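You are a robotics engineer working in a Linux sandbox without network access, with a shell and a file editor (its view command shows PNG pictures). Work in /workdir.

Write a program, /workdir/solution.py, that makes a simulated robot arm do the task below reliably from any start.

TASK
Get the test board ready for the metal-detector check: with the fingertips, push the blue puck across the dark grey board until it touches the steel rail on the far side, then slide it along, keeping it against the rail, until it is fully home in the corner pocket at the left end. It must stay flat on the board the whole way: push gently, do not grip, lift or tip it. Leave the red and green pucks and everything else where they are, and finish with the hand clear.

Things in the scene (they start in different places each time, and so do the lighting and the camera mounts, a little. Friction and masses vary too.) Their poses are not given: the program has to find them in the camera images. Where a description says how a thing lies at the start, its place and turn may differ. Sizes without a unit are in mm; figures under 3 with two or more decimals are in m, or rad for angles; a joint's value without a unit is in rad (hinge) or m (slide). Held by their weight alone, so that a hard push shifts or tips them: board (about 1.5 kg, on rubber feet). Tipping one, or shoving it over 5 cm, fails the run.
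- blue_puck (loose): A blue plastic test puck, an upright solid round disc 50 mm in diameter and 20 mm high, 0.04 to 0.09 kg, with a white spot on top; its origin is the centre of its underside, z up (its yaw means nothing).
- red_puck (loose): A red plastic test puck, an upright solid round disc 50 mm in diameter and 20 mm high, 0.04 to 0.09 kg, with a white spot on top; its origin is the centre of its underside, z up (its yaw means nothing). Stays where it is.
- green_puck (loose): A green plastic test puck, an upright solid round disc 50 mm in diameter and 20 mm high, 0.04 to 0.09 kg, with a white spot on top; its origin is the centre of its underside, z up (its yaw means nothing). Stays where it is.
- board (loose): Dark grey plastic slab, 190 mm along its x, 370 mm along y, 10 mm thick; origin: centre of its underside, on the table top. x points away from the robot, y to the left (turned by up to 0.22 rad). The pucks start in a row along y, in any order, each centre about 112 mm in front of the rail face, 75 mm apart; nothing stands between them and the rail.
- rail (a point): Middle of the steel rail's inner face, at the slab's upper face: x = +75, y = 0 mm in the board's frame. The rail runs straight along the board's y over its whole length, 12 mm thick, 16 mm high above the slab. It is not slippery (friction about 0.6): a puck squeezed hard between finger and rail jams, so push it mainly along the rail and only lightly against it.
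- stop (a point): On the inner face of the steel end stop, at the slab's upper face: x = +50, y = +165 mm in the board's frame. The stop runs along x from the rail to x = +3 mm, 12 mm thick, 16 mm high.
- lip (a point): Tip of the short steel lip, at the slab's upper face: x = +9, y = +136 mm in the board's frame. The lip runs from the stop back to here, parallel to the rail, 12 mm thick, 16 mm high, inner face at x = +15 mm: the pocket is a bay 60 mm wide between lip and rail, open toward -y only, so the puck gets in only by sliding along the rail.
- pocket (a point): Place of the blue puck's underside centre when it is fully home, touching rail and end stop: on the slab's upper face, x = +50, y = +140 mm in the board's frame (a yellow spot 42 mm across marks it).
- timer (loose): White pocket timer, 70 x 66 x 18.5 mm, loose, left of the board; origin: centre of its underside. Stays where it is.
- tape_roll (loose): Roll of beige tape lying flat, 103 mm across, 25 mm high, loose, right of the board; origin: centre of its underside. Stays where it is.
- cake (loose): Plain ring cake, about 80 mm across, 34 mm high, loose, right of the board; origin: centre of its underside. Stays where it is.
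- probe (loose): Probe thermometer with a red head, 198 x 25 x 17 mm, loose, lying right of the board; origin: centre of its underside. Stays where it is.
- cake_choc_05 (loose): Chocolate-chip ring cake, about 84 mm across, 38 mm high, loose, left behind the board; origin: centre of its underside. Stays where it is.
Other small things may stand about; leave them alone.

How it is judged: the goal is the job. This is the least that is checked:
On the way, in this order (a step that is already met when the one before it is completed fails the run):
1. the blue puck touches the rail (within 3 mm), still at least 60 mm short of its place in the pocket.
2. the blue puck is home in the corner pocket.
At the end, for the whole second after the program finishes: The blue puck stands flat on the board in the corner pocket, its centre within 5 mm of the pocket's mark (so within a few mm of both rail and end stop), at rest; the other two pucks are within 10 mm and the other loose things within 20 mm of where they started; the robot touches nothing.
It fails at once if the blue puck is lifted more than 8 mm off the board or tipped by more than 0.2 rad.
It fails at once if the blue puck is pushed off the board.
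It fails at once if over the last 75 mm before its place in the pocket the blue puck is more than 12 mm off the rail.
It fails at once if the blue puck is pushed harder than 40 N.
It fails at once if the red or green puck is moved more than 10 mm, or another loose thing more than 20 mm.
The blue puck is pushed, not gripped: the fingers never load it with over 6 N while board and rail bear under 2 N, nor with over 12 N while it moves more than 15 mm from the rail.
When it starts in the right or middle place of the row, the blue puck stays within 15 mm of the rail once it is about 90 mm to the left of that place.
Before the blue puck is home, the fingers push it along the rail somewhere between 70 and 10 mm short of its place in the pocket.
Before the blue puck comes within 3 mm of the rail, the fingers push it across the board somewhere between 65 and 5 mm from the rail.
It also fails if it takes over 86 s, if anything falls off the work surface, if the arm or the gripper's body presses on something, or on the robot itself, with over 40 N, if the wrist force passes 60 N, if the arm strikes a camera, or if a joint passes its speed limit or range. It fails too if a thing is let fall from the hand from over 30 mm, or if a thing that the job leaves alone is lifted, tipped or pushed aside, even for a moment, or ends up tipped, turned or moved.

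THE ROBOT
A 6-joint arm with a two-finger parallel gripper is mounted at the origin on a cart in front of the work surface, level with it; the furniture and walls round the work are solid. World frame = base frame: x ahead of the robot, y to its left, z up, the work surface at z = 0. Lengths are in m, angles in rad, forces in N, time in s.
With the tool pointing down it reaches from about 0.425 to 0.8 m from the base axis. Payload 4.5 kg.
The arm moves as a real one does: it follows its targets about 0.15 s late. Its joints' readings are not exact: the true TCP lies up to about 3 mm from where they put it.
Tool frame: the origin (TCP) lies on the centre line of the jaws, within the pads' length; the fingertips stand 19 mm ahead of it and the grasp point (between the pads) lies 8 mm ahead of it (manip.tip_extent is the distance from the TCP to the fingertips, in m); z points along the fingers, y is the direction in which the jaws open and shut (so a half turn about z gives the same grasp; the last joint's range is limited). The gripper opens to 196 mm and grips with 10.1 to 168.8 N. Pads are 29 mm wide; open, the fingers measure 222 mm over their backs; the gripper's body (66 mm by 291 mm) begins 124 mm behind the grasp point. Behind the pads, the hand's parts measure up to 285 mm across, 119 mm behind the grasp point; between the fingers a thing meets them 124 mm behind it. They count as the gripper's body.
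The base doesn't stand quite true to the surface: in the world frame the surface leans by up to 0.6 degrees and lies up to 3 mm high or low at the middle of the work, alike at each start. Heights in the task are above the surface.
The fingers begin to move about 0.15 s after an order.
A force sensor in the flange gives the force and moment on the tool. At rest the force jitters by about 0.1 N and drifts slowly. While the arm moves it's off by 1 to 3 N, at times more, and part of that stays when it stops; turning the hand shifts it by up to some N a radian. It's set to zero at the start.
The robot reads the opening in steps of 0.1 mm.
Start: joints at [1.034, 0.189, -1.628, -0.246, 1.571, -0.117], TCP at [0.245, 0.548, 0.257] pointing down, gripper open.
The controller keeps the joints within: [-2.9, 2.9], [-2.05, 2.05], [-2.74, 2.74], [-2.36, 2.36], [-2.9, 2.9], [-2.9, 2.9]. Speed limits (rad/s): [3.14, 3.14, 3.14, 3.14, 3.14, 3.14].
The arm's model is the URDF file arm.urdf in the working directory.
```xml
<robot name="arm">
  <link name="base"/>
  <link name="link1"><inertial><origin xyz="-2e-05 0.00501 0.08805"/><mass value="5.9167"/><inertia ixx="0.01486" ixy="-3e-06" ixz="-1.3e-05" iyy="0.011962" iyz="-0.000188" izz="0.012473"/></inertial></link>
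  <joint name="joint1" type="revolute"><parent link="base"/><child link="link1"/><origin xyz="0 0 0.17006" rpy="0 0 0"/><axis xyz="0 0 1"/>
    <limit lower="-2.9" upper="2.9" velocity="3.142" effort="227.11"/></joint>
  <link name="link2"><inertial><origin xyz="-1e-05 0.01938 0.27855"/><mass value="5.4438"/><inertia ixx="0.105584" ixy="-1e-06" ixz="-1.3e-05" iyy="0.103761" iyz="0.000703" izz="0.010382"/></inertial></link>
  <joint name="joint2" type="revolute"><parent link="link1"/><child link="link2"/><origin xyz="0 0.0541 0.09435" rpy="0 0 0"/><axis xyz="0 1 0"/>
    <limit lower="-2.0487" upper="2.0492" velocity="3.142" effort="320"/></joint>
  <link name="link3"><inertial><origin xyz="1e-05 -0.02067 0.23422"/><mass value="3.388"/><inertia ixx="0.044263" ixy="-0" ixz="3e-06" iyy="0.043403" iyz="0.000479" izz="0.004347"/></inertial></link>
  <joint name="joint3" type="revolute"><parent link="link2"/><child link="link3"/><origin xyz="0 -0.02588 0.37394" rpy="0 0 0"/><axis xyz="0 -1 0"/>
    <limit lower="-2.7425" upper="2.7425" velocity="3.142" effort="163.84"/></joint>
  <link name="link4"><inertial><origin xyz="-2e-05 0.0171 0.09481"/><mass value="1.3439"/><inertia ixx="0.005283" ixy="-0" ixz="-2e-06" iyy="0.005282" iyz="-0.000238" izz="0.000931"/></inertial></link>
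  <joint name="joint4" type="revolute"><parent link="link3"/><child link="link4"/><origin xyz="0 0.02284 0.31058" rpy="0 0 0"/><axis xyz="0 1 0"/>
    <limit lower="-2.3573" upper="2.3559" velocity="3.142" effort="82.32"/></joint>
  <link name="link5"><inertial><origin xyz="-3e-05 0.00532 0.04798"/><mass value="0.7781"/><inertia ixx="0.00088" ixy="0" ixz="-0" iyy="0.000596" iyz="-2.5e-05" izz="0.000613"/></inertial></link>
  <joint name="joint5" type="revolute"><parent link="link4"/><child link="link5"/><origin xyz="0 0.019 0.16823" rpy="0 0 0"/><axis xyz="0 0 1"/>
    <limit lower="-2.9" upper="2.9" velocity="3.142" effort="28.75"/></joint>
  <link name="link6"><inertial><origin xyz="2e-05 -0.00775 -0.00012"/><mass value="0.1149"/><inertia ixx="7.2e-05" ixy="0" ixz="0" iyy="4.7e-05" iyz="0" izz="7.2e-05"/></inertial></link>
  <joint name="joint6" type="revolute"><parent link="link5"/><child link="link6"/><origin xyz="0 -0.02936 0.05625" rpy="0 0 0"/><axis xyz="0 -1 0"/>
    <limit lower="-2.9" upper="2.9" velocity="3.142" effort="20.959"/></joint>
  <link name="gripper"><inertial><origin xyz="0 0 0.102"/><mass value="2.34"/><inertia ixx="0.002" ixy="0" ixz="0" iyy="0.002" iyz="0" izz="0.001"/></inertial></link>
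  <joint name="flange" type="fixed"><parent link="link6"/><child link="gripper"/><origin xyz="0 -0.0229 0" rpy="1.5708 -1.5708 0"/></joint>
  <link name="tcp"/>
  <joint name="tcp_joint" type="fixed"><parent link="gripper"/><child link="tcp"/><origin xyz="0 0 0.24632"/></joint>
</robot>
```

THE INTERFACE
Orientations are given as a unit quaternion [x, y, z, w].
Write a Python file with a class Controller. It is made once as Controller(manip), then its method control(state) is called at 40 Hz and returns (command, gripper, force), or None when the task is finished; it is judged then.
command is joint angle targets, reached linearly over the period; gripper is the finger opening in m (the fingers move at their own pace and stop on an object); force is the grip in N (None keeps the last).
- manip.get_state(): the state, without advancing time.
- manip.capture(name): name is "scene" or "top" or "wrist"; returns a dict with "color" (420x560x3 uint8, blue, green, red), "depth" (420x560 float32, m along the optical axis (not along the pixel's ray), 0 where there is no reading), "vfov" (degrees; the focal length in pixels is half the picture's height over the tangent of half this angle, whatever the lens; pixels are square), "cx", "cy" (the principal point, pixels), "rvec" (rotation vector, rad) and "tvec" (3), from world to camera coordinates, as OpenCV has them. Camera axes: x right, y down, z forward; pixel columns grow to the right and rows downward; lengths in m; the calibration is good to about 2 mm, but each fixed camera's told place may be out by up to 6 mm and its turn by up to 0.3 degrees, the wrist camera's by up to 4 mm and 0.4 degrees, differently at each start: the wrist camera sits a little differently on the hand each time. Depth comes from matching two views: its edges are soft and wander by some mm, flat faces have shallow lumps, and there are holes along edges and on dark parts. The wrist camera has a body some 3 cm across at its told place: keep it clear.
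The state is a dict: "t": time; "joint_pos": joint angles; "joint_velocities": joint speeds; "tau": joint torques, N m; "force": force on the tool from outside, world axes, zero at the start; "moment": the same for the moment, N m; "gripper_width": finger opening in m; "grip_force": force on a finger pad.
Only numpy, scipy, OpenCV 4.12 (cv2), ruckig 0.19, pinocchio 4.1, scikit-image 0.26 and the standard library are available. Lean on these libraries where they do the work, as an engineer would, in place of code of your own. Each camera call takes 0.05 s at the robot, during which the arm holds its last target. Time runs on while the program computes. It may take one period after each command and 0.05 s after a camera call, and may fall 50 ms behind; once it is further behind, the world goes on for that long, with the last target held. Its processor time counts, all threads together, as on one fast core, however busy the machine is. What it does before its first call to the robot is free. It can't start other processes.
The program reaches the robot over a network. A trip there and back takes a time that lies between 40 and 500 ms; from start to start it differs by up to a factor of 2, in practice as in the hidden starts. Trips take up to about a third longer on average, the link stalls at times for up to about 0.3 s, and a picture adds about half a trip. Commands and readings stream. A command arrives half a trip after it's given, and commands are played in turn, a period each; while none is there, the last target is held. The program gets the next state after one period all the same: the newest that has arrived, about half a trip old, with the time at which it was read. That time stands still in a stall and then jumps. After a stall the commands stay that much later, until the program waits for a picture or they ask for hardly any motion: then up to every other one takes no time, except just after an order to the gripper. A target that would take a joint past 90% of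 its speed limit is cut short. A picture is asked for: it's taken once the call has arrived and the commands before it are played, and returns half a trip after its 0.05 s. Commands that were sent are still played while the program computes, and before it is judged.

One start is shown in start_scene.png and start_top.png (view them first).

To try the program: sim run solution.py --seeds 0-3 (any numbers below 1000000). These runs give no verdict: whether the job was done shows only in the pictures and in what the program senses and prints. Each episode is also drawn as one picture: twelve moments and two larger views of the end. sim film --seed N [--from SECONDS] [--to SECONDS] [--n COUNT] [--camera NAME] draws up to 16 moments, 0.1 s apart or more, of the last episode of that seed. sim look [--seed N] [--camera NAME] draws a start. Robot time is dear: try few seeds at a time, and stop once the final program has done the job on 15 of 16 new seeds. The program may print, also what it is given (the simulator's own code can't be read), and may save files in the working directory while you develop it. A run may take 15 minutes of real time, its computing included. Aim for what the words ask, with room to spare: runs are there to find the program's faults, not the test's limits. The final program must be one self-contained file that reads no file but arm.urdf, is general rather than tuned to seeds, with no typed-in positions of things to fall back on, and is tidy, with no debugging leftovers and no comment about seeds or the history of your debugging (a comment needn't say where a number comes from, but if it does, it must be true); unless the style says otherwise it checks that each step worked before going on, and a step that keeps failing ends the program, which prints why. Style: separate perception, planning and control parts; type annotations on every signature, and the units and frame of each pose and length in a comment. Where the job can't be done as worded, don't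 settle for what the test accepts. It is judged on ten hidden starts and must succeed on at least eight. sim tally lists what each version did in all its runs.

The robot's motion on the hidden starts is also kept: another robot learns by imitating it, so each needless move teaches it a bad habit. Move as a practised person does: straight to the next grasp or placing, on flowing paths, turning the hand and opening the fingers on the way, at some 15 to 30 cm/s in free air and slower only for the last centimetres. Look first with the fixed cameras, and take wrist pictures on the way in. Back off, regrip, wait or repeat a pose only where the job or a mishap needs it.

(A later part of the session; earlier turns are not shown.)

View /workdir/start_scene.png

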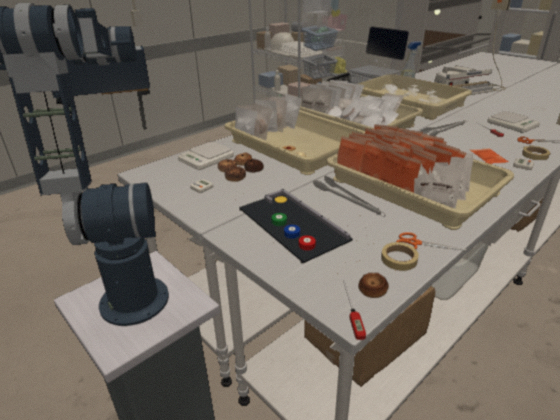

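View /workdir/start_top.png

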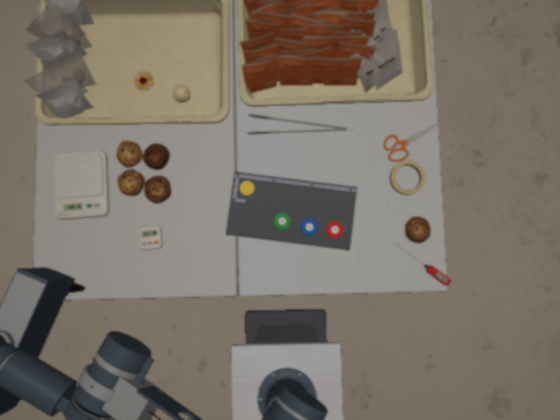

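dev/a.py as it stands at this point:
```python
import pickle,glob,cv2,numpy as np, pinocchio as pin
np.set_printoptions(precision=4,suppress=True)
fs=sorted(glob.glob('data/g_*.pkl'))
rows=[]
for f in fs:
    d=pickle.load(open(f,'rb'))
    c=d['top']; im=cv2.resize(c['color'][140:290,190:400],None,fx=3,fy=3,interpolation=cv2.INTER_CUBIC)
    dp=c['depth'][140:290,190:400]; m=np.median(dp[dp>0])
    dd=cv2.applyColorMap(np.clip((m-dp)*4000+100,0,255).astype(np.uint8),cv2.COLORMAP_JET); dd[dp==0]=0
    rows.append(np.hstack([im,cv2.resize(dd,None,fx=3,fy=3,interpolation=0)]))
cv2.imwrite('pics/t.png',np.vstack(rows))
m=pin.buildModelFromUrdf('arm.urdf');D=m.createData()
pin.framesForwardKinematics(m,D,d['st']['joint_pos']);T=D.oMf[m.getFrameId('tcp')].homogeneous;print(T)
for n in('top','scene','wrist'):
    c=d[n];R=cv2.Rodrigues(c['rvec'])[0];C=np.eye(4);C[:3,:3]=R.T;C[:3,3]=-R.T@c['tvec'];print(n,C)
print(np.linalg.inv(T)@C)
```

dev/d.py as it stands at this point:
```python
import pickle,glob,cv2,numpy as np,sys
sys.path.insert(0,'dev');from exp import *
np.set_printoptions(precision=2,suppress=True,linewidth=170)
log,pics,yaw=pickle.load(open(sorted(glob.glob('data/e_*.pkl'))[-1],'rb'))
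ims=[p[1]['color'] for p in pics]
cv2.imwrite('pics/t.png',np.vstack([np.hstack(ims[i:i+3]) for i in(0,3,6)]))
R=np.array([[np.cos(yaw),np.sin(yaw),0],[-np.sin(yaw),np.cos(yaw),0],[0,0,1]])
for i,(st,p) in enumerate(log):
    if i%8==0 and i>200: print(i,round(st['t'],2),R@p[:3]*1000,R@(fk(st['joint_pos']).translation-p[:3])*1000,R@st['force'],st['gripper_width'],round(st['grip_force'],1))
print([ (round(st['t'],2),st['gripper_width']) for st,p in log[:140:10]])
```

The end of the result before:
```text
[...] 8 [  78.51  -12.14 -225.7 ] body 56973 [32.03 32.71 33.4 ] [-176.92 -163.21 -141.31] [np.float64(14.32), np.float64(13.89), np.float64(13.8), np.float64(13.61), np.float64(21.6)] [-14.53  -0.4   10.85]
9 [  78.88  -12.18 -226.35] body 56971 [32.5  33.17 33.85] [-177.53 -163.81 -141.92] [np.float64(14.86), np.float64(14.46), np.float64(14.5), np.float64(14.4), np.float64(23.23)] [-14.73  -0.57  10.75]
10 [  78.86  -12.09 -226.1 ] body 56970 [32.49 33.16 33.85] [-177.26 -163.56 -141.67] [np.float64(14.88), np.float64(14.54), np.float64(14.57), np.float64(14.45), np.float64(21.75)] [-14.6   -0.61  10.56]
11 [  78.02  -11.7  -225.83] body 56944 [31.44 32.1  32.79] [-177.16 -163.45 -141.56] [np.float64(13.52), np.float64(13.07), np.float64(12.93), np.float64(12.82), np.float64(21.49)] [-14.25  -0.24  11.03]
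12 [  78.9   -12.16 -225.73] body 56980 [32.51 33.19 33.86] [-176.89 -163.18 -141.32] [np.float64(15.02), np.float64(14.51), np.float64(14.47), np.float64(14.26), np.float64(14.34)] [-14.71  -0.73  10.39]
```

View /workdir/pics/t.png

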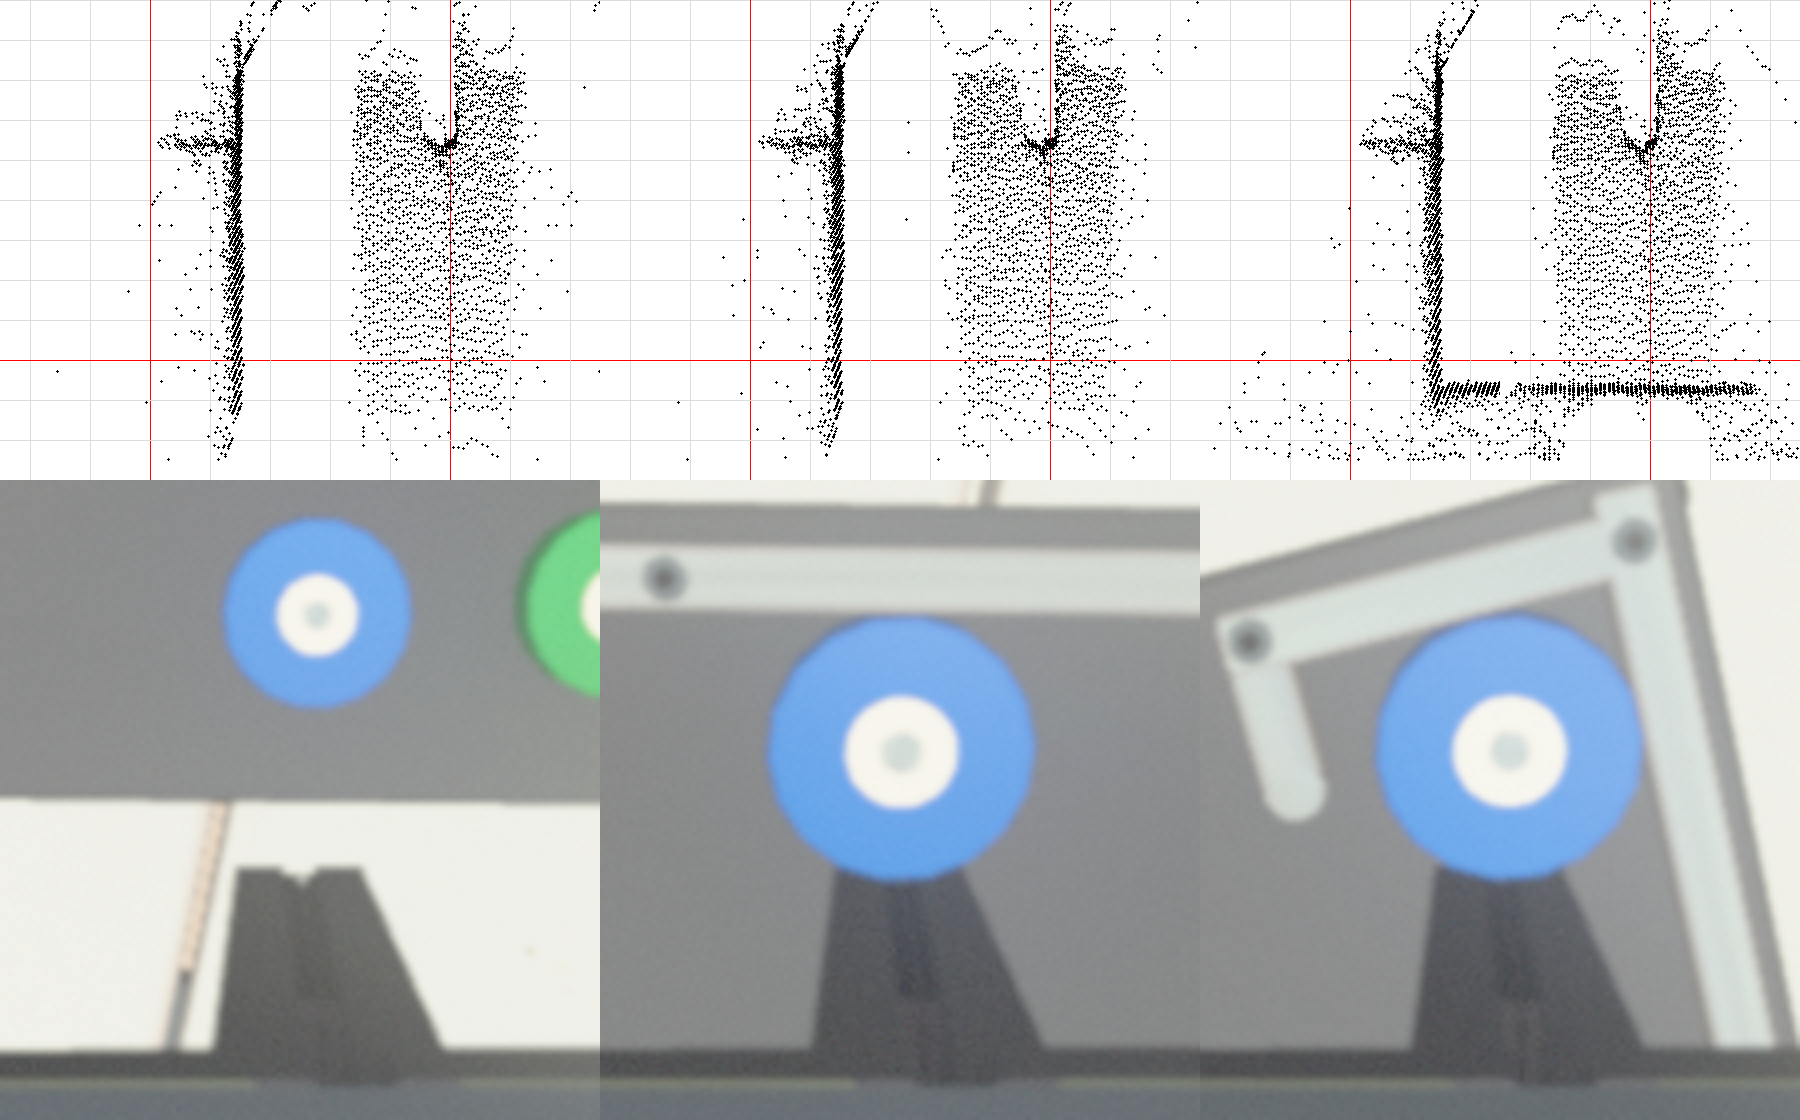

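```bash
cd /workdir; cat > solution.py <<'E'
"""Push the blue puck across the test board to the rail, then along the rail into the pocket.

The shut fingers serve as a flat paddle. It meets the puck squarely for the crossing. For the slide
it is turned a little toward the rail, which keeps the puck on the rail without squeezing it.
Contact is stiff and the link is slow, so each push ends just short of the steel, the wrist camera
measures the gap that is left, and the hand closes exactly that gap.

Units are m, rad, s and N throughout. Frames:
  world  the robot's base frame.
  board  origin at the centre of the slab's underside, x toward the rail, y toward the pocket.
  tool   origin at the TCP, z along the fingers, x out of the paddle's face.
A "hand pose" is [x, y, z, heading] with the fingers pointing down: (x, y) is the centre of a puck
that just touches the middle of the paddle, z is the level of the fingertips, and heading is the
direction that the paddle faces. Changing only the heading swings the paddle round the puck.
"""
from __future__ import annotations

from dataclasses import dataclass
from typing import Any, Generator, Optional

import cv2
import numpy as np
import pinocchio as pin
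from ruckig import InputParameter, Ruckig, Trajectory
from scipy import ndimage
from scipy.optimize import least_squares

Array = np.ndarray

PERIOD = 1 / 40  # s

# The things; lengths in m, positions in the board frame.
SLAB_HALF_X = 0.095
SLAB_HALF_Y = 0.185
SLAB_TOP = 0.010
STEEL_TOP = SLAB_TOP + 0.016
STEEL_WIDTH = 0.012
RAIL_X = 0.075  # inner face
STOP_Y = 0.165  # inner face
LIP_X = 0.015  # inner face
LIP_TIP_Y = 0.136
POCKET = np.array([0.050, 0.140])
MARK_RADIUS = 0.021
PUCK_RADIUS = 0.025
PUCK_TOP = SLAB_TOP + 0.020
MAX_BOARD_YAW = 0.35  # rad, world; the range that is searched

# The shut fingers; lengths in m, tool frame.
PADDLE_X = 0.0145
PADDLE_HALF_WIDTH = 0.013


class StepFailed(Exception):
    """A step did not give the result that the next one relies on."""


# ---------------------------------------------------------------------------------------------
# Perception
# ---------------------------------------------------------------------------------------------

BLUE_HUES = (98, 125)  # OpenCV's scale, 0 to 180
YELLOW_HUES = (18, 36)


def transform(pose: pin.SE3, points: Array) -> Array:
    """Points (..., 3; m) given in the frame `pose`, expressed in its parent frame."""
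    return points @ pose.rotation.T + pose.translation


def yaw_of(pose: pin.SE3) -> float:
    """Direction (rad) of the frame's x axis in its parent's x-y plane."""
    return float(np.arctan2(pose.rotation[1, 0], pose.rotation[0, 0]))


def sample(image: Array, pixels: Array) -> Array:
    """Interpolated values of a one-channel image at pixels (..., 2), given as column, row."""
    return ndimage.map_coordinates(image, [pixels[..., 1], pixels[..., 0]], order=1,
                                   mode="nearest", output=np.float64)


class View:
    """One colour and depth picture with the pinhole model of its camera."""

    def __init__(self, capture: dict[str, Any]) -> None:
        self.color: Array = capture["color"]
        self.grey: Array = cv2.cvtColor(self.color, cv2.COLOR_BGR2GRAY)
        self.depth: Array = capture["depth"]  # m along the optical axis
        self.focal = self.depth.shape[0] / 2 / np.tan(np.radians(capture["vfov"]) / 2)  # pixels
        self.centre = np.array([capture["cx"], capture["cy"]])  # pixels
        rotation = cv2.Rodrigues(np.asarray(capture["rvec"], float))[0]
        # The camera in the world frame, m.
        self.pose = pin.SE3(rotation, np.asarray(capture["tvec"], float)).inverse()

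    def project(self, points: Array) -> tuple[Array, Array]:
        """Pixels and depths (m) of world points (..., 3; m)."""
        local = transform(self.pose.inverse(), points)
        return local[..., :2] / local[..., 2:] * self.focal + self.centre, local[..., 2]

    def unproject(self, pixels: Array, depths: Array) -> Array:
        """World points (m) at the given pixels and depths (m)."""
        flat = (pixels - self.centre) / self.focal * depths[..., None]
        return transform(self.pose, np.concatenate([flat, depths[..., None]], axis=-1))

    def on_level(self, pixels: Array, board: pin.SE3, level: float) -> Array:
        """Where the pixels' rays meet the plane z = level (m) of the board; board frame, m."""
        eye = board.actInv(self.pose.translation)
        far = self.unproject(pixels, np.ones(pixels.shape[:-1]))
        rays = transform(board.inverse(), far) - eye
        return eye + rays * (level - eye[2]) / rays[..., 2:]

    def cloud(self, mask: Array) -> Array:
        """World points (n, 3; m) of the masked pixels that have a depth."""
        rows, columns = np.nonzero(mask & (self.depth > 0))
        return self.unproject(np.column_stack([columns, rows]), self.depth[rows, columns])

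    def contains(self, pixels: Array, margin: float) -> Array:
        """Which pixels lie at least `margin` pixels inside the picture."""
        size = np.array(self.depth.shape[::-1]) - 1
        return np.all((pixels >= margin) & (pixels <= size - margin), axis=-1)


def align_to_fingers(view: View, tool: pin.SE3) -> None:
    """Correct the wrist camera's told place so that it sees the shut fingers where they are.

    `tool` is the tool's pose (world, m) when the picture was taken.
    """
    band = (-0.045, -0.010)  # m, tool z: the flat part of the paddle that stays above the puck
    reach = 0.008  # m, beyond the paddle, to allow for the camera's error
    corners = np.array([[PADDLE_X + dx, side * (PADDLE_HALF_WIDTH + reach), z]
                        for dx in (-reach, reach) for side in (-1, 1) for z in band])
    left, top, width, height = cv2.boundingRect(
        view.project(transform(tool, corners))[0].astype(np.float32))
    window = np.zeros(view.depth.shape, bool)
    window[top:top + height, left:left + width] = True
    points = transform(tool.inverse(), view.cloud(window))  # tool frame, m
    points = points[np.all((points > corners.min(0)) & (points < corners.max(0)), axis=1)]
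    if len(points) < 30:
        raise StepFailed("the wrist camera does not see the shut fingers")
    error = np.array([np.median(points[:, 0]) - PADDLE_X,
                      np.percentile(points[:, 1], [5, 95]).mean(), 0.0])  # tool frame, m
    view.pose = pin.SE3(view.pose.rotation, view.pose.translation - tool.rotation @ error)


def find_discs(view: View, hues: tuple[int, int], radius: float) -> list[Array]:
    """Centres (world, m) of the coloured discs of about this radius (m) near the work surface."""
    hsv = cv2.cvtColor(view.color, cv2.COLOR_BGR2HSV)
    mask = cv2.inRange(hsv, (hues[0], 85, 45), (hues[1], 255, 255))
    discs = []
    for contour in cv2.findContours(mask, cv2.RETR_EXTERNAL, cv2.CHAIN_APPROX_SIMPLE)[0]:
        pixel, size = cv2.minEnclosingCircle(contour)
        if size < 4 or cv2.contourArea(contour) < 0.6 * np.pi * size ** 2:
            continue
        left, top, width, height = cv2.boundingRect(contour)
        box = np.s_[top:top + height, left:left + width]
        depths = view.depth[box][(mask[box] > 0) & (view.depth[box] > 0)]
        if depths.size < 10:
            continue
        depth = np.median(depths)
        centre = view.unproject(np.array(pixel), np.array(depth))
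        if abs(size * depth / view.focal / radius - 1) < 0.3 and -0.02 < centre[2] < 0.06:
            discs.append(centre)
    return discs


def find_board(view: View) -> pin.SE3:
    """Rough pose (world, m) of the board: the dark outline that best fits round a yellow mark."""
    along = np.linspace(-0.9, 0.9, 25)
    ones = np.ones_like(along)
    square = np.concatenate([np.column_stack(side) for side in
                             ((-ones, along), (along, ones), (along, -ones))])
    half = np.array([SLAB_HALF_X, SLAB_HALF_Y])
    # Lines just inside and just outside the slab's three open sides; board frame, m.
    lines = np.stack([np.column_stack([square * (half + step), np.full(len(square), SLAB_TOP)])
                      for step in (-0.004, 0.004)])
    best, best_contrast = None, 0.15
    for mark in find_discs(view, YELLOW_HUES, MARK_RADIUS):
        for yaw in np.arange(-MAX_BOARD_YAW, MAX_BOARD_YAW, 0.005):
            rotation = pin.rpy.rpyToMatrix(0.0, 0.0, yaw)
            board = pin.SE3(rotation, mark - rotation @ np.append(POCKET, SLAB_TOP))
            inside, outside = sample(view.grey, view.project(transform(board, lines))[0])
            contrast = np.mean((outside - inside) / (outside + inside + 1))
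            if contrast > best_contrast:
                best, best_contrast = board, contrast
    if best is None:
        raise StepFailed("the board is not in sight")
    return best


def find_puck(view: View, board: pin.SE3) -> Array:
    """Rough centre (world, m) of the top of the blue puck that lies on the board."""
    limit = np.array([SLAB_HALF_X, SLAB_HALF_Y]) + 0.01
    pucks = [disc for disc in find_discs(view, BLUE_HUES, PUCK_RADIUS)
             if np.all(np.abs(board.actInv(disc)[:2]) < limit)]
    if len(pucks) != 1:
        raise StepFailed(f"{len(pucks)} blue pucks are seen on the board")
    return pucks[0]


def find_edges(image: Array, pixels: Array, normals: Array, reach: float) -> tuple[Array, Array]:
    """The steepest rise in brightness within `reach` pixels along each unit normal.

    Returns its sub-pixel place, and whether it is a clear edge.
    """
    spacing = 0.5  # pixels
    steps = np.arange(-reach - 2, reach + 2 + spacing, spacing)
    profiles = sample(image, pixels[:, None] + steps[:, None] * normals[:, None])
    slopes = ndimage.gaussian_filter1d(profiles, 1.5, axis=1, order=1)
    peaks = slopes[:, 4:-4].argmax(axis=1) + 4
    before, peak, after = (slopes[np.arange(len(pixels)), peaks + i] for i in (-1, 0, 1))
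    clear = (peak > 2.0) & (peak >= before) & (peak >= after)
    shift = 0.5 * (after - before) / np.maximum(2 * peak - before - after, 1e-6)
    return pixels + (steps[peaks] + shift * spacing)[:, None] * normals, clear


@dataclass(frozen=True)
class Outline:
    """Points along the upper edges of the slab and its steel bars; board frame, m."""

    points: Array  # (n, 3)
    outward: Array  # (n, 3), unit normals of the walls under the edges
    brighter: Array  # (n,), +1 where it is brighter outside the edge, -1 where inside

    @staticmethod
    def of_board() -> Outline:
        """The edges that follow from the board's dimensions."""
        x, y = SLAB_HALF_X, SLAB_HALF_Y
        rail_back, stop_back, lip_back = (RAIL_X + STEEL_WIDTH, STOP_Y + STEEL_WIDTH,
                                          LIP_X - STEEL_WIDTH)
        edges = [  # start, end (anticlockwise round the part), level, brighter
            ((-x, y), (-x, -y), SLAB_TOP, 1), ((-x, -y), (RAIL_X, -y), SLAB_TOP, 1),
            ((x, -y), (x, y), SLAB_TOP, 1), ((RAIL_X, y), (-x, y), SLAB_TOP, 1),
            ((RAIL_X, STOP_Y), (RAIL_X, -y), STEEL_TOP, -1),
            ((rail_back, -y), (rail_back, y), STEEL_TOP, -1),
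            ((LIP_X, STOP_Y), (RAIL_X, STOP_Y), STEEL_TOP, -1),
            ((RAIL_X, stop_back), (lip_back, stop_back), STEEL_TOP, -1)]
        points, outward, brighter = [], [], []
        for start, end, level, sign in edges:
            span = np.append(np.subtract(end, start), 0.0)
            length = np.linalg.norm(span)
            for distance in np.arange(0.006, length - 0.005, 0.003):
                points.append(np.append(start, level) + span * distance / length)
                outward.append(np.cross(span, [0, 0, 1]) / length)
                brighter.append(sign)
        return Outline(np.array(points), np.array(outward), np.array(brighter))


OUTLINE = Outline.of_board()


def match_outline(view: View, board: pin.SE3, reach: float) -> tuple[Array, Array, Array]:
    """Model points (board frame, m) with the pixels and picture normals of their seen edges."""
    points = transform(board, OUTLINE.points)
    pixels, depths = view.project(points)
    normals = view.project(transform(board, OUTLINE.points + 1e-3 * OUTLINE.outward))[0] - pixels
    along = view.project(transform(
        board, OUTLINE.points + 1e-3 * np.cross(OUTLINE.outward, [0, 0, 1])))[0] - pixels
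    along /= np.linalg.norm(along, axis=1, keepdims=True)
    normals -= along * np.sum(normals * along, axis=1, keepdims=True)
    normals *= (OUTLINE.brighter / np.linalg.norm(normals, axis=1))[:, None]
    # An edge whose wall faces the camera is ambiguous; one behind the hand is not seen at all.
    to_eye = board.actInv(view.pose.translation) - OUTLINE.points
    crisp = np.sum(to_eye * OUTLINE.outward, axis=1) < 0.05 * to_eye[:, 2]
    nearest = cv2.erode(np.where(view.depth > 0, view.depth, np.inf), np.ones((9, 9), np.uint8))
    exposed = sample(np.minimum(nearest, 10.0), pixels) > depths - 0.035
    found, clear = find_edges(view.grey, pixels, normals, reach)
    good = crisp & exposed & clear & view.contains(pixels, reach + 2)
    return OUTLINE.points[good], found[good], normals[good]


def slab_points(view: View, board: pin.SE3) -> Array:
    """Depth points (world, m) on the bare upper face of the slab."""
    grid = np.zeros(view.depth.shape, bool)
    grid[::10, ::10] = True
    points = view.cloud(grid)
    x, y, z = transform(board.inverse(), points).T
    bare = ((x > 0.01 - SLAB_HALF_X) & (x < RAIL_X - 0.01) & (np.abs(y) < STOP_Y - 0.01)
            & (np.abs(z - SLAB_TOP) < 0.008))
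    return points[bare]


def fit_board(view: View, board: pin.SE3) -> pin.SE3:
    """Refine a pose (world, m) of the board, good to a few mm, from its edges and depth."""
    def moved(change: Array) -> pin.SE3:
        """The pose after a shift (mm) and a turn (mrad) in the board frame."""
        return board * pin.SE3(pin.exp3(1e-3 * change[3:]), 1e-3 * change[:3])

    def residuals(change: Array) -> Array:
        """Edge errors (pixels), height errors (per 3 mm) and a weak pull to the present pose."""
        pose = moved(change)
        edges = np.sum((view.project(transform(pose, model))[0] - pixels) * normals, axis=1)
        heights = transform(pose.inverse(), slab)[:, 2] - SLAB_TOP
        return np.concatenate([edges, heights / 0.003, 0.02 * change])

    for reach in (6.0, 3.0, 2.0):  # pixels
        model, pixels, normals = match_outline(view, board, reach)
        slab = slab_points(view, board)
        if len(model) < 40 or len(slab) < 20:
            raise StepFailed("too little of the board is in sight")
        fit = least_squares(residuals, np.zeros(6), loss="soft_l1", f_scale=0.4, max_nfev=10,
                            ftol=1e-3)
        board = moved(fit.x)
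    if np.median(np.abs(fit.fun[:len(model)])) > 0.6:
        raise StepFailed("the board's edges do not fit its shape")
    return board


def fit_puck(view: View, board: pin.SE3) -> Array:
    """Centre (x, y; board frame, m) of the blue puck, from the rim of its white spot."""
    pixel, depth = view.project(find_puck(view, board))
    angles = np.linspace(0, 2 * np.pi, 48, endpoint=False)
    spokes = np.column_stack([np.cos(angles), np.sin(angles)])
    radius = PUCK_RADIUS * view.focal / depth  # pixels
    rim, clear = find_edges(view.color[..., 2], pixel + 0.5 * radius * spokes, -spokes,
                            np.round(0.3 * radius))
    if clear.sum() < 30:
        raise StepFailed("the blue puck's white spot is not in sight")
    rim = 1e3 * view.on_level(rim[clear], board, PUCK_TOP)[:, :2]  # mm

    def residuals(circle: Array) -> Array:
        """Distances (mm) of the rim points from a circle [x, y, radius]."""
        return np.linalg.norm(rim - circle[:2], axis=1) - circle[2]

    guess = np.append(rim.mean(axis=0), np.linalg.norm(rim.std(axis=0)))
    return 1e-3 * least_squares(residuals, guess, loss="soft_l1", f_scale=0.3).x[:2]


# ---------------------------------------------------------------------------------------------
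# Planning
# ---------------------------------------------------------------------------------------------

PUSH_LEVEL = SLAB_TOP + 0.009  # m, board z of the fingertips while pushing
LOOK_LEVEL = 0.110  # m, board z of the fingertips for the picture of the whole board
CLEAR_LEVEL = 0.100  # m, board z of the fingertips when the hand is clear
CROSS_HEADING = 0.0  # rad, board frame
SLIDE_HEADING = np.radians(78)  # rad, board frame; a much smaller one would wedge the puck
RUN_UP = 0.008  # m between paddle and puck where the fingers come down
BACK_OFF = 0.003  # m between paddle and puck while swinging round it or lifting
STAND_OFF = 0.002  # m between puck and steel where a push pauses for its picture
PRELOAD = 0.0002  # m of travel past first contact, so that the puck does touch
TOUCH_DWELL = 0.15  # s for the lagging arm to complete a touch


@dataclass(frozen=True)
class Pace:
    """Limits of a stroke, in m (or rad) and s."""

    speed: float
    acceleration: float
    jerk: float


FLY = Pace(0.30, 0.6, 3.0)
NEAR = Pace(0.20, 0.5, 3.0)
PUSH = Pace(0.09, 0.15, 1.0)
SWING = Pace(1.4, 3.5, 20.0)


class Stroke:
    """A jerk-limited, rest-to-rest change of the hand pose. Overlapping strokes round corners."""

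    def __init__(self, change: Array, length: float, pace: Pace, start: float = 0.0) -> None:
        """`change` is in m and rad; `pace` applies to `length` (m or rad); `start` is in s."""
        self.change = change
        self.start = start
        self._length = max(length, 1e-6)
        goal = InputParameter(1)
        goal.current_position = [0.0]
        goal.target_position = [self._length]
        goal.max_velocity = [pace.speed]
        goal.max_acceleration = [pace.acceleration]
        goal.max_jerk = [pace.jerk]
        self._profile = Trajectory(1)
        Ruckig(1).calculate(goal, self._profile)

    @staticmethod
    def shift(offset: tuple[float, float, float], pace: Pace, start: float = 0.0) -> Stroke:
        """A straight move by `offset` (board frame, m)."""
        return Stroke(np.append(offset, 0.0), float(np.linalg.norm(offset)), pace, start)

    @staticmethod
    def turn(angle: float, start: float = 0.0) -> Stroke:
        """A swing by `angle` (rad) round the puck."""
        return Stroke(np.array([0.0, 0.0, 0.0, angle]), abs(angle), SWING, start)

    @property
    def end(self) -> float:
        """Time (s) at which the stroke is complete."""
        return self.start + self._profile.duration

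    def at(self, time: float) -> Array:
        """The part of the change that is made by `time` (s)."""
        elapsed = min(max(time - self.start, 0.0), self._profile.duration)
        return self.change * self._profile.at_time(elapsed)[0][0] / self._length


def blend(start: Array, strokes: list[Stroke]) -> Array:
    """Poses (n, 4), one per period, of the strokes added to `start`, in the same frame."""
    count = int(np.ceil(max(stroke.end for stroke in strokes) / PERIOD))
    return np.array([start + sum(stroke.at(i * PERIOD) for stroke in strokes)
                     for i in range(1, count + 1)])


def reframe(frame: pin.SE3, poses: Array) -> Array:
    """Hand poses (..., 4) given in the nearly level `frame`, expressed in its parent frame."""
    return np.concatenate([transform(frame, poses[..., :3]), poses[..., 3:] + yaw_of(frame)],
                          axis=-1)


def viewpoint(puck: Array) -> Array:
    """Hand pose (board frame) on the way in to the puck (x, y; m) that shows the whole board."""
    return np.array([-0.045, 0.5 * puck[1] + 0.01, LOOK_LEVEL, CROSS_HEADING])


def plan_flight(start: Array, goal: Array) -> Array:
    """An arc round the robot's base between two hand poses; world frame."""
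    first, last = (np.array([np.hypot(x, y), np.arctan2(y, x), z, heading])
                   for x, y, z, heading in (start, goal))
    change = last - first
    length = np.linalg.norm(change * [1.0, max(first[0], last[0]), 1.0, 0.15])  # m
    radius, bearing, z, heading = blend(first, [Stroke(change, length, FLY)]).T
    return np.column_stack([radius * np.cos(bearing), radius * np.sin(bearing), z, heading])


def plan_push(hand: Array, puck: Array, heading: float, goal: Array) -> Array:
    """Come down behind the puck, facing `heading`, and push it to `goal`; board frame, m, rad."""
    entry = puck - RUN_UP * (goal - puck) / max(np.linalg.norm(goal - puck), 1e-6)
    over = Stroke.shift((*(entry - hand[:2]), 0.0), NEAR)
    turn = Stroke.turn(heading - hand[3])
    down = Stroke.shift((0.0, 0.0, PUSH_LEVEL - hand[2]), NEAR)
    down.start = max(max(over.end, turn.end) + 0.3 - down.end, 0.0)
    push = Stroke.shift((*(goal - entry), 0.0), PUSH, down.end - 0.3)
    return blend(hand, [over, turn, down, push])


def plan_touch_and_slide(hand: Array, touch_x: float, goal: Array) -> Array:
    """Touch the rail at `touch_x`, swing round the puck and slide it to `goal`; board frame, m."""
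    touch = Stroke.shift((touch_x - hand[0], 0.0, 0.0), PUSH)
    back = Stroke.shift((-BACK_OFF, 0.0, 0.0), NEAR, touch.end + TOUCH_DWELL)
    swing = Stroke.turn(SLIDE_HEADING - hand[3], back.start + 0.1)
    widen = Stroke.shift((0.0, -BACK_OFF, 0.0), PUSH, back.end)
    close_in = Stroke.shift((goal[0] - touch_x + BACK_OFF, 0.0, 0.0), PUSH, swing.end - 0.4)
    slide = Stroke.shift((0.0, goal[1] - hand[1] + BACK_OFF, 0.0), PUSH, swing.end - 0.25)
    return blend(hand, [touch, back, swing, widen, close_in, slide])


def plan_withdrawal(hand: Array, touch_y: Optional[float] = None) -> Array:
    """Leave the puck and rise, after touching the stop at `touch_y` if given; board frame, m."""
    strokes, start = [], 0.0
    if touch_y is not None:
        strokes.append(Stroke.shift((0.0, touch_y - hand[1], 0.0), PUSH))
        start = strokes[0].end + TOUCH_DWELL
    away = -2 * BACK_OFF * np.array([np.cos(hand[3]), np.sin(hand[3])])
    strokes.append(Stroke.shift((*away, 0.0), NEAR, start))
    strokes.append(Stroke.shift((0.0, 0.0, max(CLEAR_LEVEL - hand[2], 0.0)), NEAR, start + 0.15))
    return blend(hand, strokes)


class Arm:
    """Kinematics between joint angles (rad) and hand poses (world frame)."""

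    JOINT_MARGIN = 0.03  # rad

    def __init__(self, urdf: str, tip_extent: float) -> None:
        """`tip_extent` (m) is the distance from the TCP to the fingertips."""
        self._model = pin.buildModelFromUrdf(urdf)
        self._data = self._model.createData()
        self._tcp = self._model.getFrameId("tcp")
        self._hand_point = np.array([PADDLE_X + PUCK_RADIUS, 0.0, tip_extent])  # tool frame, m

    def tool_pose(self, joints: Array) -> pin.SE3:
        """The tool in the world frame, m."""
        pin.framesForwardKinematics(self._model, self._data, joints)
        return self._data.oMf[self._tcp].copy()

    def hand_pose(self, joints: Array) -> Array:
        """The hand pose in the world frame."""
        tool = self.tool_pose(joints)
        return np.append(tool.act(self._hand_point), yaw_of(tool))

    def joint_path(self, joints: Array, poses: Array) -> list[Array]:
        """Joint angles for each hand pose (world frame) in turn, continuing from `joints`."""
        path = []
        for pose in poses:
            joints = self._solve(joints, pose)
            path.append(joints)
        return path

    def _solve(self, joints: Array, pose: Array) -> Array:
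        """Newton's method from nearby `joints` to a hand pose (world frame)."""
        rotation = pin.rpy.rpyToMatrix(np.pi, 0.0, pose[3])
        goal = pin.SE3(rotation, pose[:3] - rotation @ self._hand_point)
        limit = self._model.upperPositionLimit - self.JOINT_MARGIN
        for _ in range(10):
            error = pin.log6(self.tool_pose(joints).actInv(goal)).vector
            if np.abs(error).max() < 1e-6 and np.all(np.abs(joints) < limit):
                return joints
            jacobian = pin.computeFrameJacobian(self._model, self._data, joints, self._tcp)
            joints = joints + np.linalg.solve(jacobian, error)
        raise StepFailed(f"the hand pose {np.round(pose, 3)} is out of reach")


# ---------------------------------------------------------------------------------------------
# Control
# ---------------------------------------------------------------------------------------------

Steps = Generator[None, None, None]  # yields once per period

TRIES = 3
SHUT = 0.0  # m, finger opening
GRIP_FORCE = 10.1  # N, the lightest there is
SETTLE_TIME = 0.2  # s before a wrist picture
BUMP_FORCE = 10.0  # N of sudden change at the wrist that ends a move
BIAS_TIME = 1.5  # s, time constant with which the force sensor's wandering zero is followed
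ON_RAIL = 0.003  # m, greatest gap between puck and rail at which it is slid rather than crossed
ON_PADDLE = 0.002  # m, greatest gap between paddle and puck after a push
NEAR_STEEL = 0.006  # m, greatest gap that is closed by a touch
HOME = 0.002  # m, greatest distance of the puck from its place at the end


class Controller:
    """Runs the job as a sequence of checked steps, one joint target per period."""

    def __init__(self, manip: Any) -> None:
        self._manip = manip
        self._arm = Arm("arm.urdf", manip.tip_extent)
        self._steps = self._run()
        self._state: dict[str, Any] = {}
        self._target = np.zeros(6)  # rad, the last joint command
        self._force_bias = np.zeros(3)  # N, world axes
        self._board = pin.SE3.Identity()  # world frame, m; measured before use
        self._puck = np.zeros(2)  # board frame, m; measured before use
        self._hand_seen = np.zeros(4)  # hand pose at the last wrist picture, board frame
        self._seen_close = False  # whether the wrist camera has placed the board yet

    def control(self, state: dict[str, Any]) -> Optional[tuple[Array, float, float]]:
        """Joint targets (rad), finger opening (m) and grip (N), or None when finished."""
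        self._state = state
        self._force_bias += (state["force"] - self._force_bias) * PERIOD / BIAS_TIME
        try:
            next(self._steps)
        except StopIteration:
            return None
        return self._target, SHUT, GRIP_FORCE

    def _run(self) -> Steps:
        """Do the job; after a failed step, lift the hand and carry on from what is then seen."""
        self._target = np.array(self._state["joint_pos"], float)
        try:
            self._survey()
            for _ in range(TRIES):
                try:
                    yield from self._bring_puck_home()
                    print("Done: the blue puck is home in the pocket.")
                    return
                except StepFailed as failure:
                    print(f"Step failed: {failure}.")
                    yield from self._follow(plan_withdrawal(self._hand()), guarded=False)
            print(f"Giving up after {TRIES} tries.")
        except StepFailed as failure:
            print(f"Giving up: {failure}.")

    def _survey(self) -> None:
        """Find the board and the puck roughly with the top camera."""
        for tries_left in reversed(range(TRIES)):
            view = View(self._manip.capture("top"))
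            try:
                self._board = find_board(view)
                self._puck = self._board.actInv(find_puck(view, self._board))[:2]
                return
            except StepFailed:
                if not tries_left:
                    raise

    def _bring_puck_home(self) -> Steps:
        """One pass through the steps that remain, from wherever the puck is."""
        flight = plan_flight(self._arm.hand_pose(self._target),
                             reframe(self._board, viewpoint(self._puck)))
        yield from self._follow(reframe(self._board.inverse(), flight))
        yield from self._look()
        if np.linalg.norm(self._puck - POCKET) < HOME:
            return

        near_stop = POCKET - [0.0, STAND_OFF]  # board frame, m
        clear_of_lip = self._puck[1] < LIP_TIP_Y - PUCK_RADIUS - RUN_UP
        if POCKET[0] - self._puck[0] > ON_RAIL and clear_of_lip:
            near_rail = np.array([POCKET[0] - STAND_OFF, self._puck[1]])  # board frame, m
            yield from self._follow(plan_push(self._hand(), self._puck, CROSS_HEADING, near_rail))
            yield from self._look()
            touch_x = self._touch_point(0, "rail")
            yield from self._follow(plan_touch_and_slide(self._hand(), touch_x, near_stop))
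        else:
            yield from self._follow(plan_push(self._hand(), self._puck, SLIDE_HEADING, near_stop))

        yield from self._look()
        yield from self._follow(plan_withdrawal(self._hand(), self._touch_point(1, "end stop")))
        yield from self._look()
        miss = np.linalg.norm(self._puck - POCKET)
        if miss > HOME:
            raise StepFailed(f"the puck is {1e3 * miss:.1f} mm from its place")

    def _touch_point(self, axis: int, steel: str) -> float:
        """The hand's coordinate (board frame, m) on `axis` at which the puck touches the steel."""
        heading = self._hand_seen[3]
        dx, dy = self._puck - self._hand_seen[:2]
        ahead = dx * np.cos(heading) + dy * np.sin(heading)
        aside = dy * np.cos(heading) - dx * np.sin(heading)
        if abs(ahead) > ON_PADDLE or abs(aside) > PADDLE_HALF_WIDTH:
            raise StepFailed(f"the puck left the fingers on its way to the {steel}")
        gap = POCKET[axis] - self._puck[axis]
        if abs(gap) > NEAR_STEEL:
            raise StepFailed(f"the puck stopped {1e3 * gap:.1f} mm from the {steel}")
        return float(self._hand_seen[axis] + gap + PRELOAD)

    def _look(self) -> Steps:
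        """Let the arm settle, then measure board, puck and hand in one wrist picture."""
        for _ in range(round(SETTLE_TIME / PERIOD)):
            yield
        view = View(self._manip.capture("wrist"))
        joints = np.asarray(self._manip.get_state()["joint_pos"])
        align_to_fingers(view, self._arm.tool_pose(joints))
        board = self._board
        if not self._seen_close:
            # The cameras disagree by some mm; the puck, seen by both, shows by how much.
            shift = find_puck(view, board) - board.act(np.append(self._puck, PUCK_TOP))
            board = pin.SE3(board.rotation, board.translation + shift)
        board = fit_board(view, board)
        self._puck = fit_puck(view, board)
        self._board = board
        self._hand_seen = reframe(board.inverse(), self._arm.hand_pose(joints))
        self._seen_close = True

    def _hand(self) -> Array:
        """The commanded hand pose in the board frame."""
        return reframe(self._board.inverse(), self._arm.hand_pose(self._target))

    def _follow(self, poses: Array, guarded: bool = True) -> Steps:
        """Play hand poses (board frame); if guarded, a bump ends the move."""
        for joints in self._arm.joint_path(self._target, reframe(self._board, poses)):
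            bump = np.linalg.norm(self._state["force"] - self._force_bias)
            if guarded and bump > BUMP_FORCE:
                raise StepFailed(f"the hand met {bump:.0f} N")
            self._target = joints
            yield
E
cat > dev/f.py <<'E'
import pickle,glob,sys,time
sys.path.insert(0,'.');from solution import *
np.set_printoptions(precision=2,suppress=True,linewidth=170)
arm=Arm('arm.urdf',.019)
for f in sorted(glob.glob('data/g_*')):
    t=time.process_time();v=View(pickle.load(open(f,'rb'))['top']);b=find_board(v);p=find_puck(v,b);print(b.translation*1e3,yaw_of(b),b.actInv(p)*1e3,time.process_time()-t,len(find_discs(v,YELLOW_HUES,.021)))
log,pics,yaw=pickle.load(open(sorted(glob.glob('data/e_*.pkl'))[-1],'rb'))
v=View(pics[0][1]);b=find_board(v);p=b.actInv(find_puck(v,b))[:2]
for i,(n,c,q,st) in enumerate(pics[1:]):
    t=time.process_time();v=View(c);p0=v.pose.translation.copy();tool=arm.tool_pose(st['joint_pos']);align_to_fingers(v,tool)
    if i==0: b=pin.SE3(b.rotation,b.translation+find_puck(v,b)-b.act(np.append(p,PUCK_TOP)))
    b=fit_board(v,b);p=fit_puck(v,b);t=time.process_time()-t
    mo,px,no=match_outline(v,b,2.);r=np.sum((v.project(transform(b,mo))[0]-px)*no,1);h=transform(b.inverse(),slab_points(v,b))[:,2]-.01
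    print(i,'cal',tool.rotation.T@(v.pose.translation-p0)*1e3,'B',b.translation*1e3,pin.rpy.matrixToRpy(b.rotation)*1e3,'puck',p*1e3,'hand',reframe(b.inverse(),arm.hand_pose(st['joint_pos']))*1e3,len(mo),np.median(abs(r)).round(2),'dz',(np.median(h)*1e3).round(2),round(t,3))
    for nm,k in dict(near=mo[:,0]<-.0949,far=mo[:,0]>.0949,left=mo[:,1]>.1849,right=mo[:,1]<-.1849,rin=abs(mo[:,0]-.075)<1e-5,rout=abs(mo[:,0]-.087)<1e-5,sin=abs(mo[:,1]-.165)<1e-5,sout=abs(mo[:,1]-.177)<1e-5).items():
        if k.any():print('   ',nm,k.sum(),np.median(r[k]).round(2),end='')
    print()
E
python dev/f.py
```

```text
[591.53 -80.67   6.41] -0.21499999999999986 [-37.21 -49.64  25.41] 0.026449439000000075 1
[ 589.32 -114.08    2.4 ] 0.035000000000000364 [ -38.43 -130.     26.58] 0.02018795700000009 1
[551.92  14.17   4.53] -0.1799999999999998 [-40.07 -53.42  27.48] 0.021789429000000027 1
[603.2  120.54   2.28] 0.19500000000000053 [-39.25  18.71  23.29] 0.022816070000000188 1
0 cal [0.09 2.3  0.  ] B [609.06 110.68   3.53] [ 25.55   3.41 196.39] puck [-39.22  21.35] hand [-56.32  32.76 126.52   5.71] 481 0.3 dz 2.46 0.041
    near 118 1.15    far 120 0.23    left 53 0.4    right 53 1.12    rout 118 -0.14    sout 19 -0.91
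1 cal [0.05 2.14 0.  ] B [611.06 110.16   5.76] [  9.73  -4.48 191.25] puck [-40.87  21.52] hand [-57.52  30.59  55.39  10.53] 161 0.11 dz 0.03 0.038
    near 108 0.03    left 53 0.12
2 cal [ 0.03  2.07 -0.  ] B [611.3  110.     5.49] [  9.1   -3.65 191.7 ] puck [-41.06  21.55] hand [-52.39  23.83  18.24  10.2 ] 139 0.11 dz -0.02 0.034
    near 105 0.01    left 34 0.2
3 cal [ 0.02  2.   -0.  ] B [608.64 112.15   5.67] [  9.11  16.7  192.07] puck [35.99 21.95] hand [36.78 22.1  18.41  9.92] 367 0.31 dz 0.12 0.036
    far 120 0.12    left 23 -0.03    rin 110 -0.72    rout 114 -0.31
4 cal [0.04 2.02 0.  ] B [608.6  113.99   5.18] [ 11.29  19.13 191.94] puck [49.87 20.27] hand [51.2  20.4  18.9  10.07] 392 0.43 dz 0.81 0.034
    far 120 0.05    left 17 1.98    right 29 0.85    rin 111 -0.55    rout 115 -0.42
Traceback (most recent call last):
  File "/workdir/dev/f.py", line 12, in <module>
    b=fit_board(v,b);p=fit_puck(v,b);t=time.process_time()-t
  File "/workdir/solution.py", line 303, in fit_board
    raise StepFailed("the board's edges do not fit its shape")
solution.StepFailed: the board's edges do not fit its shape
```

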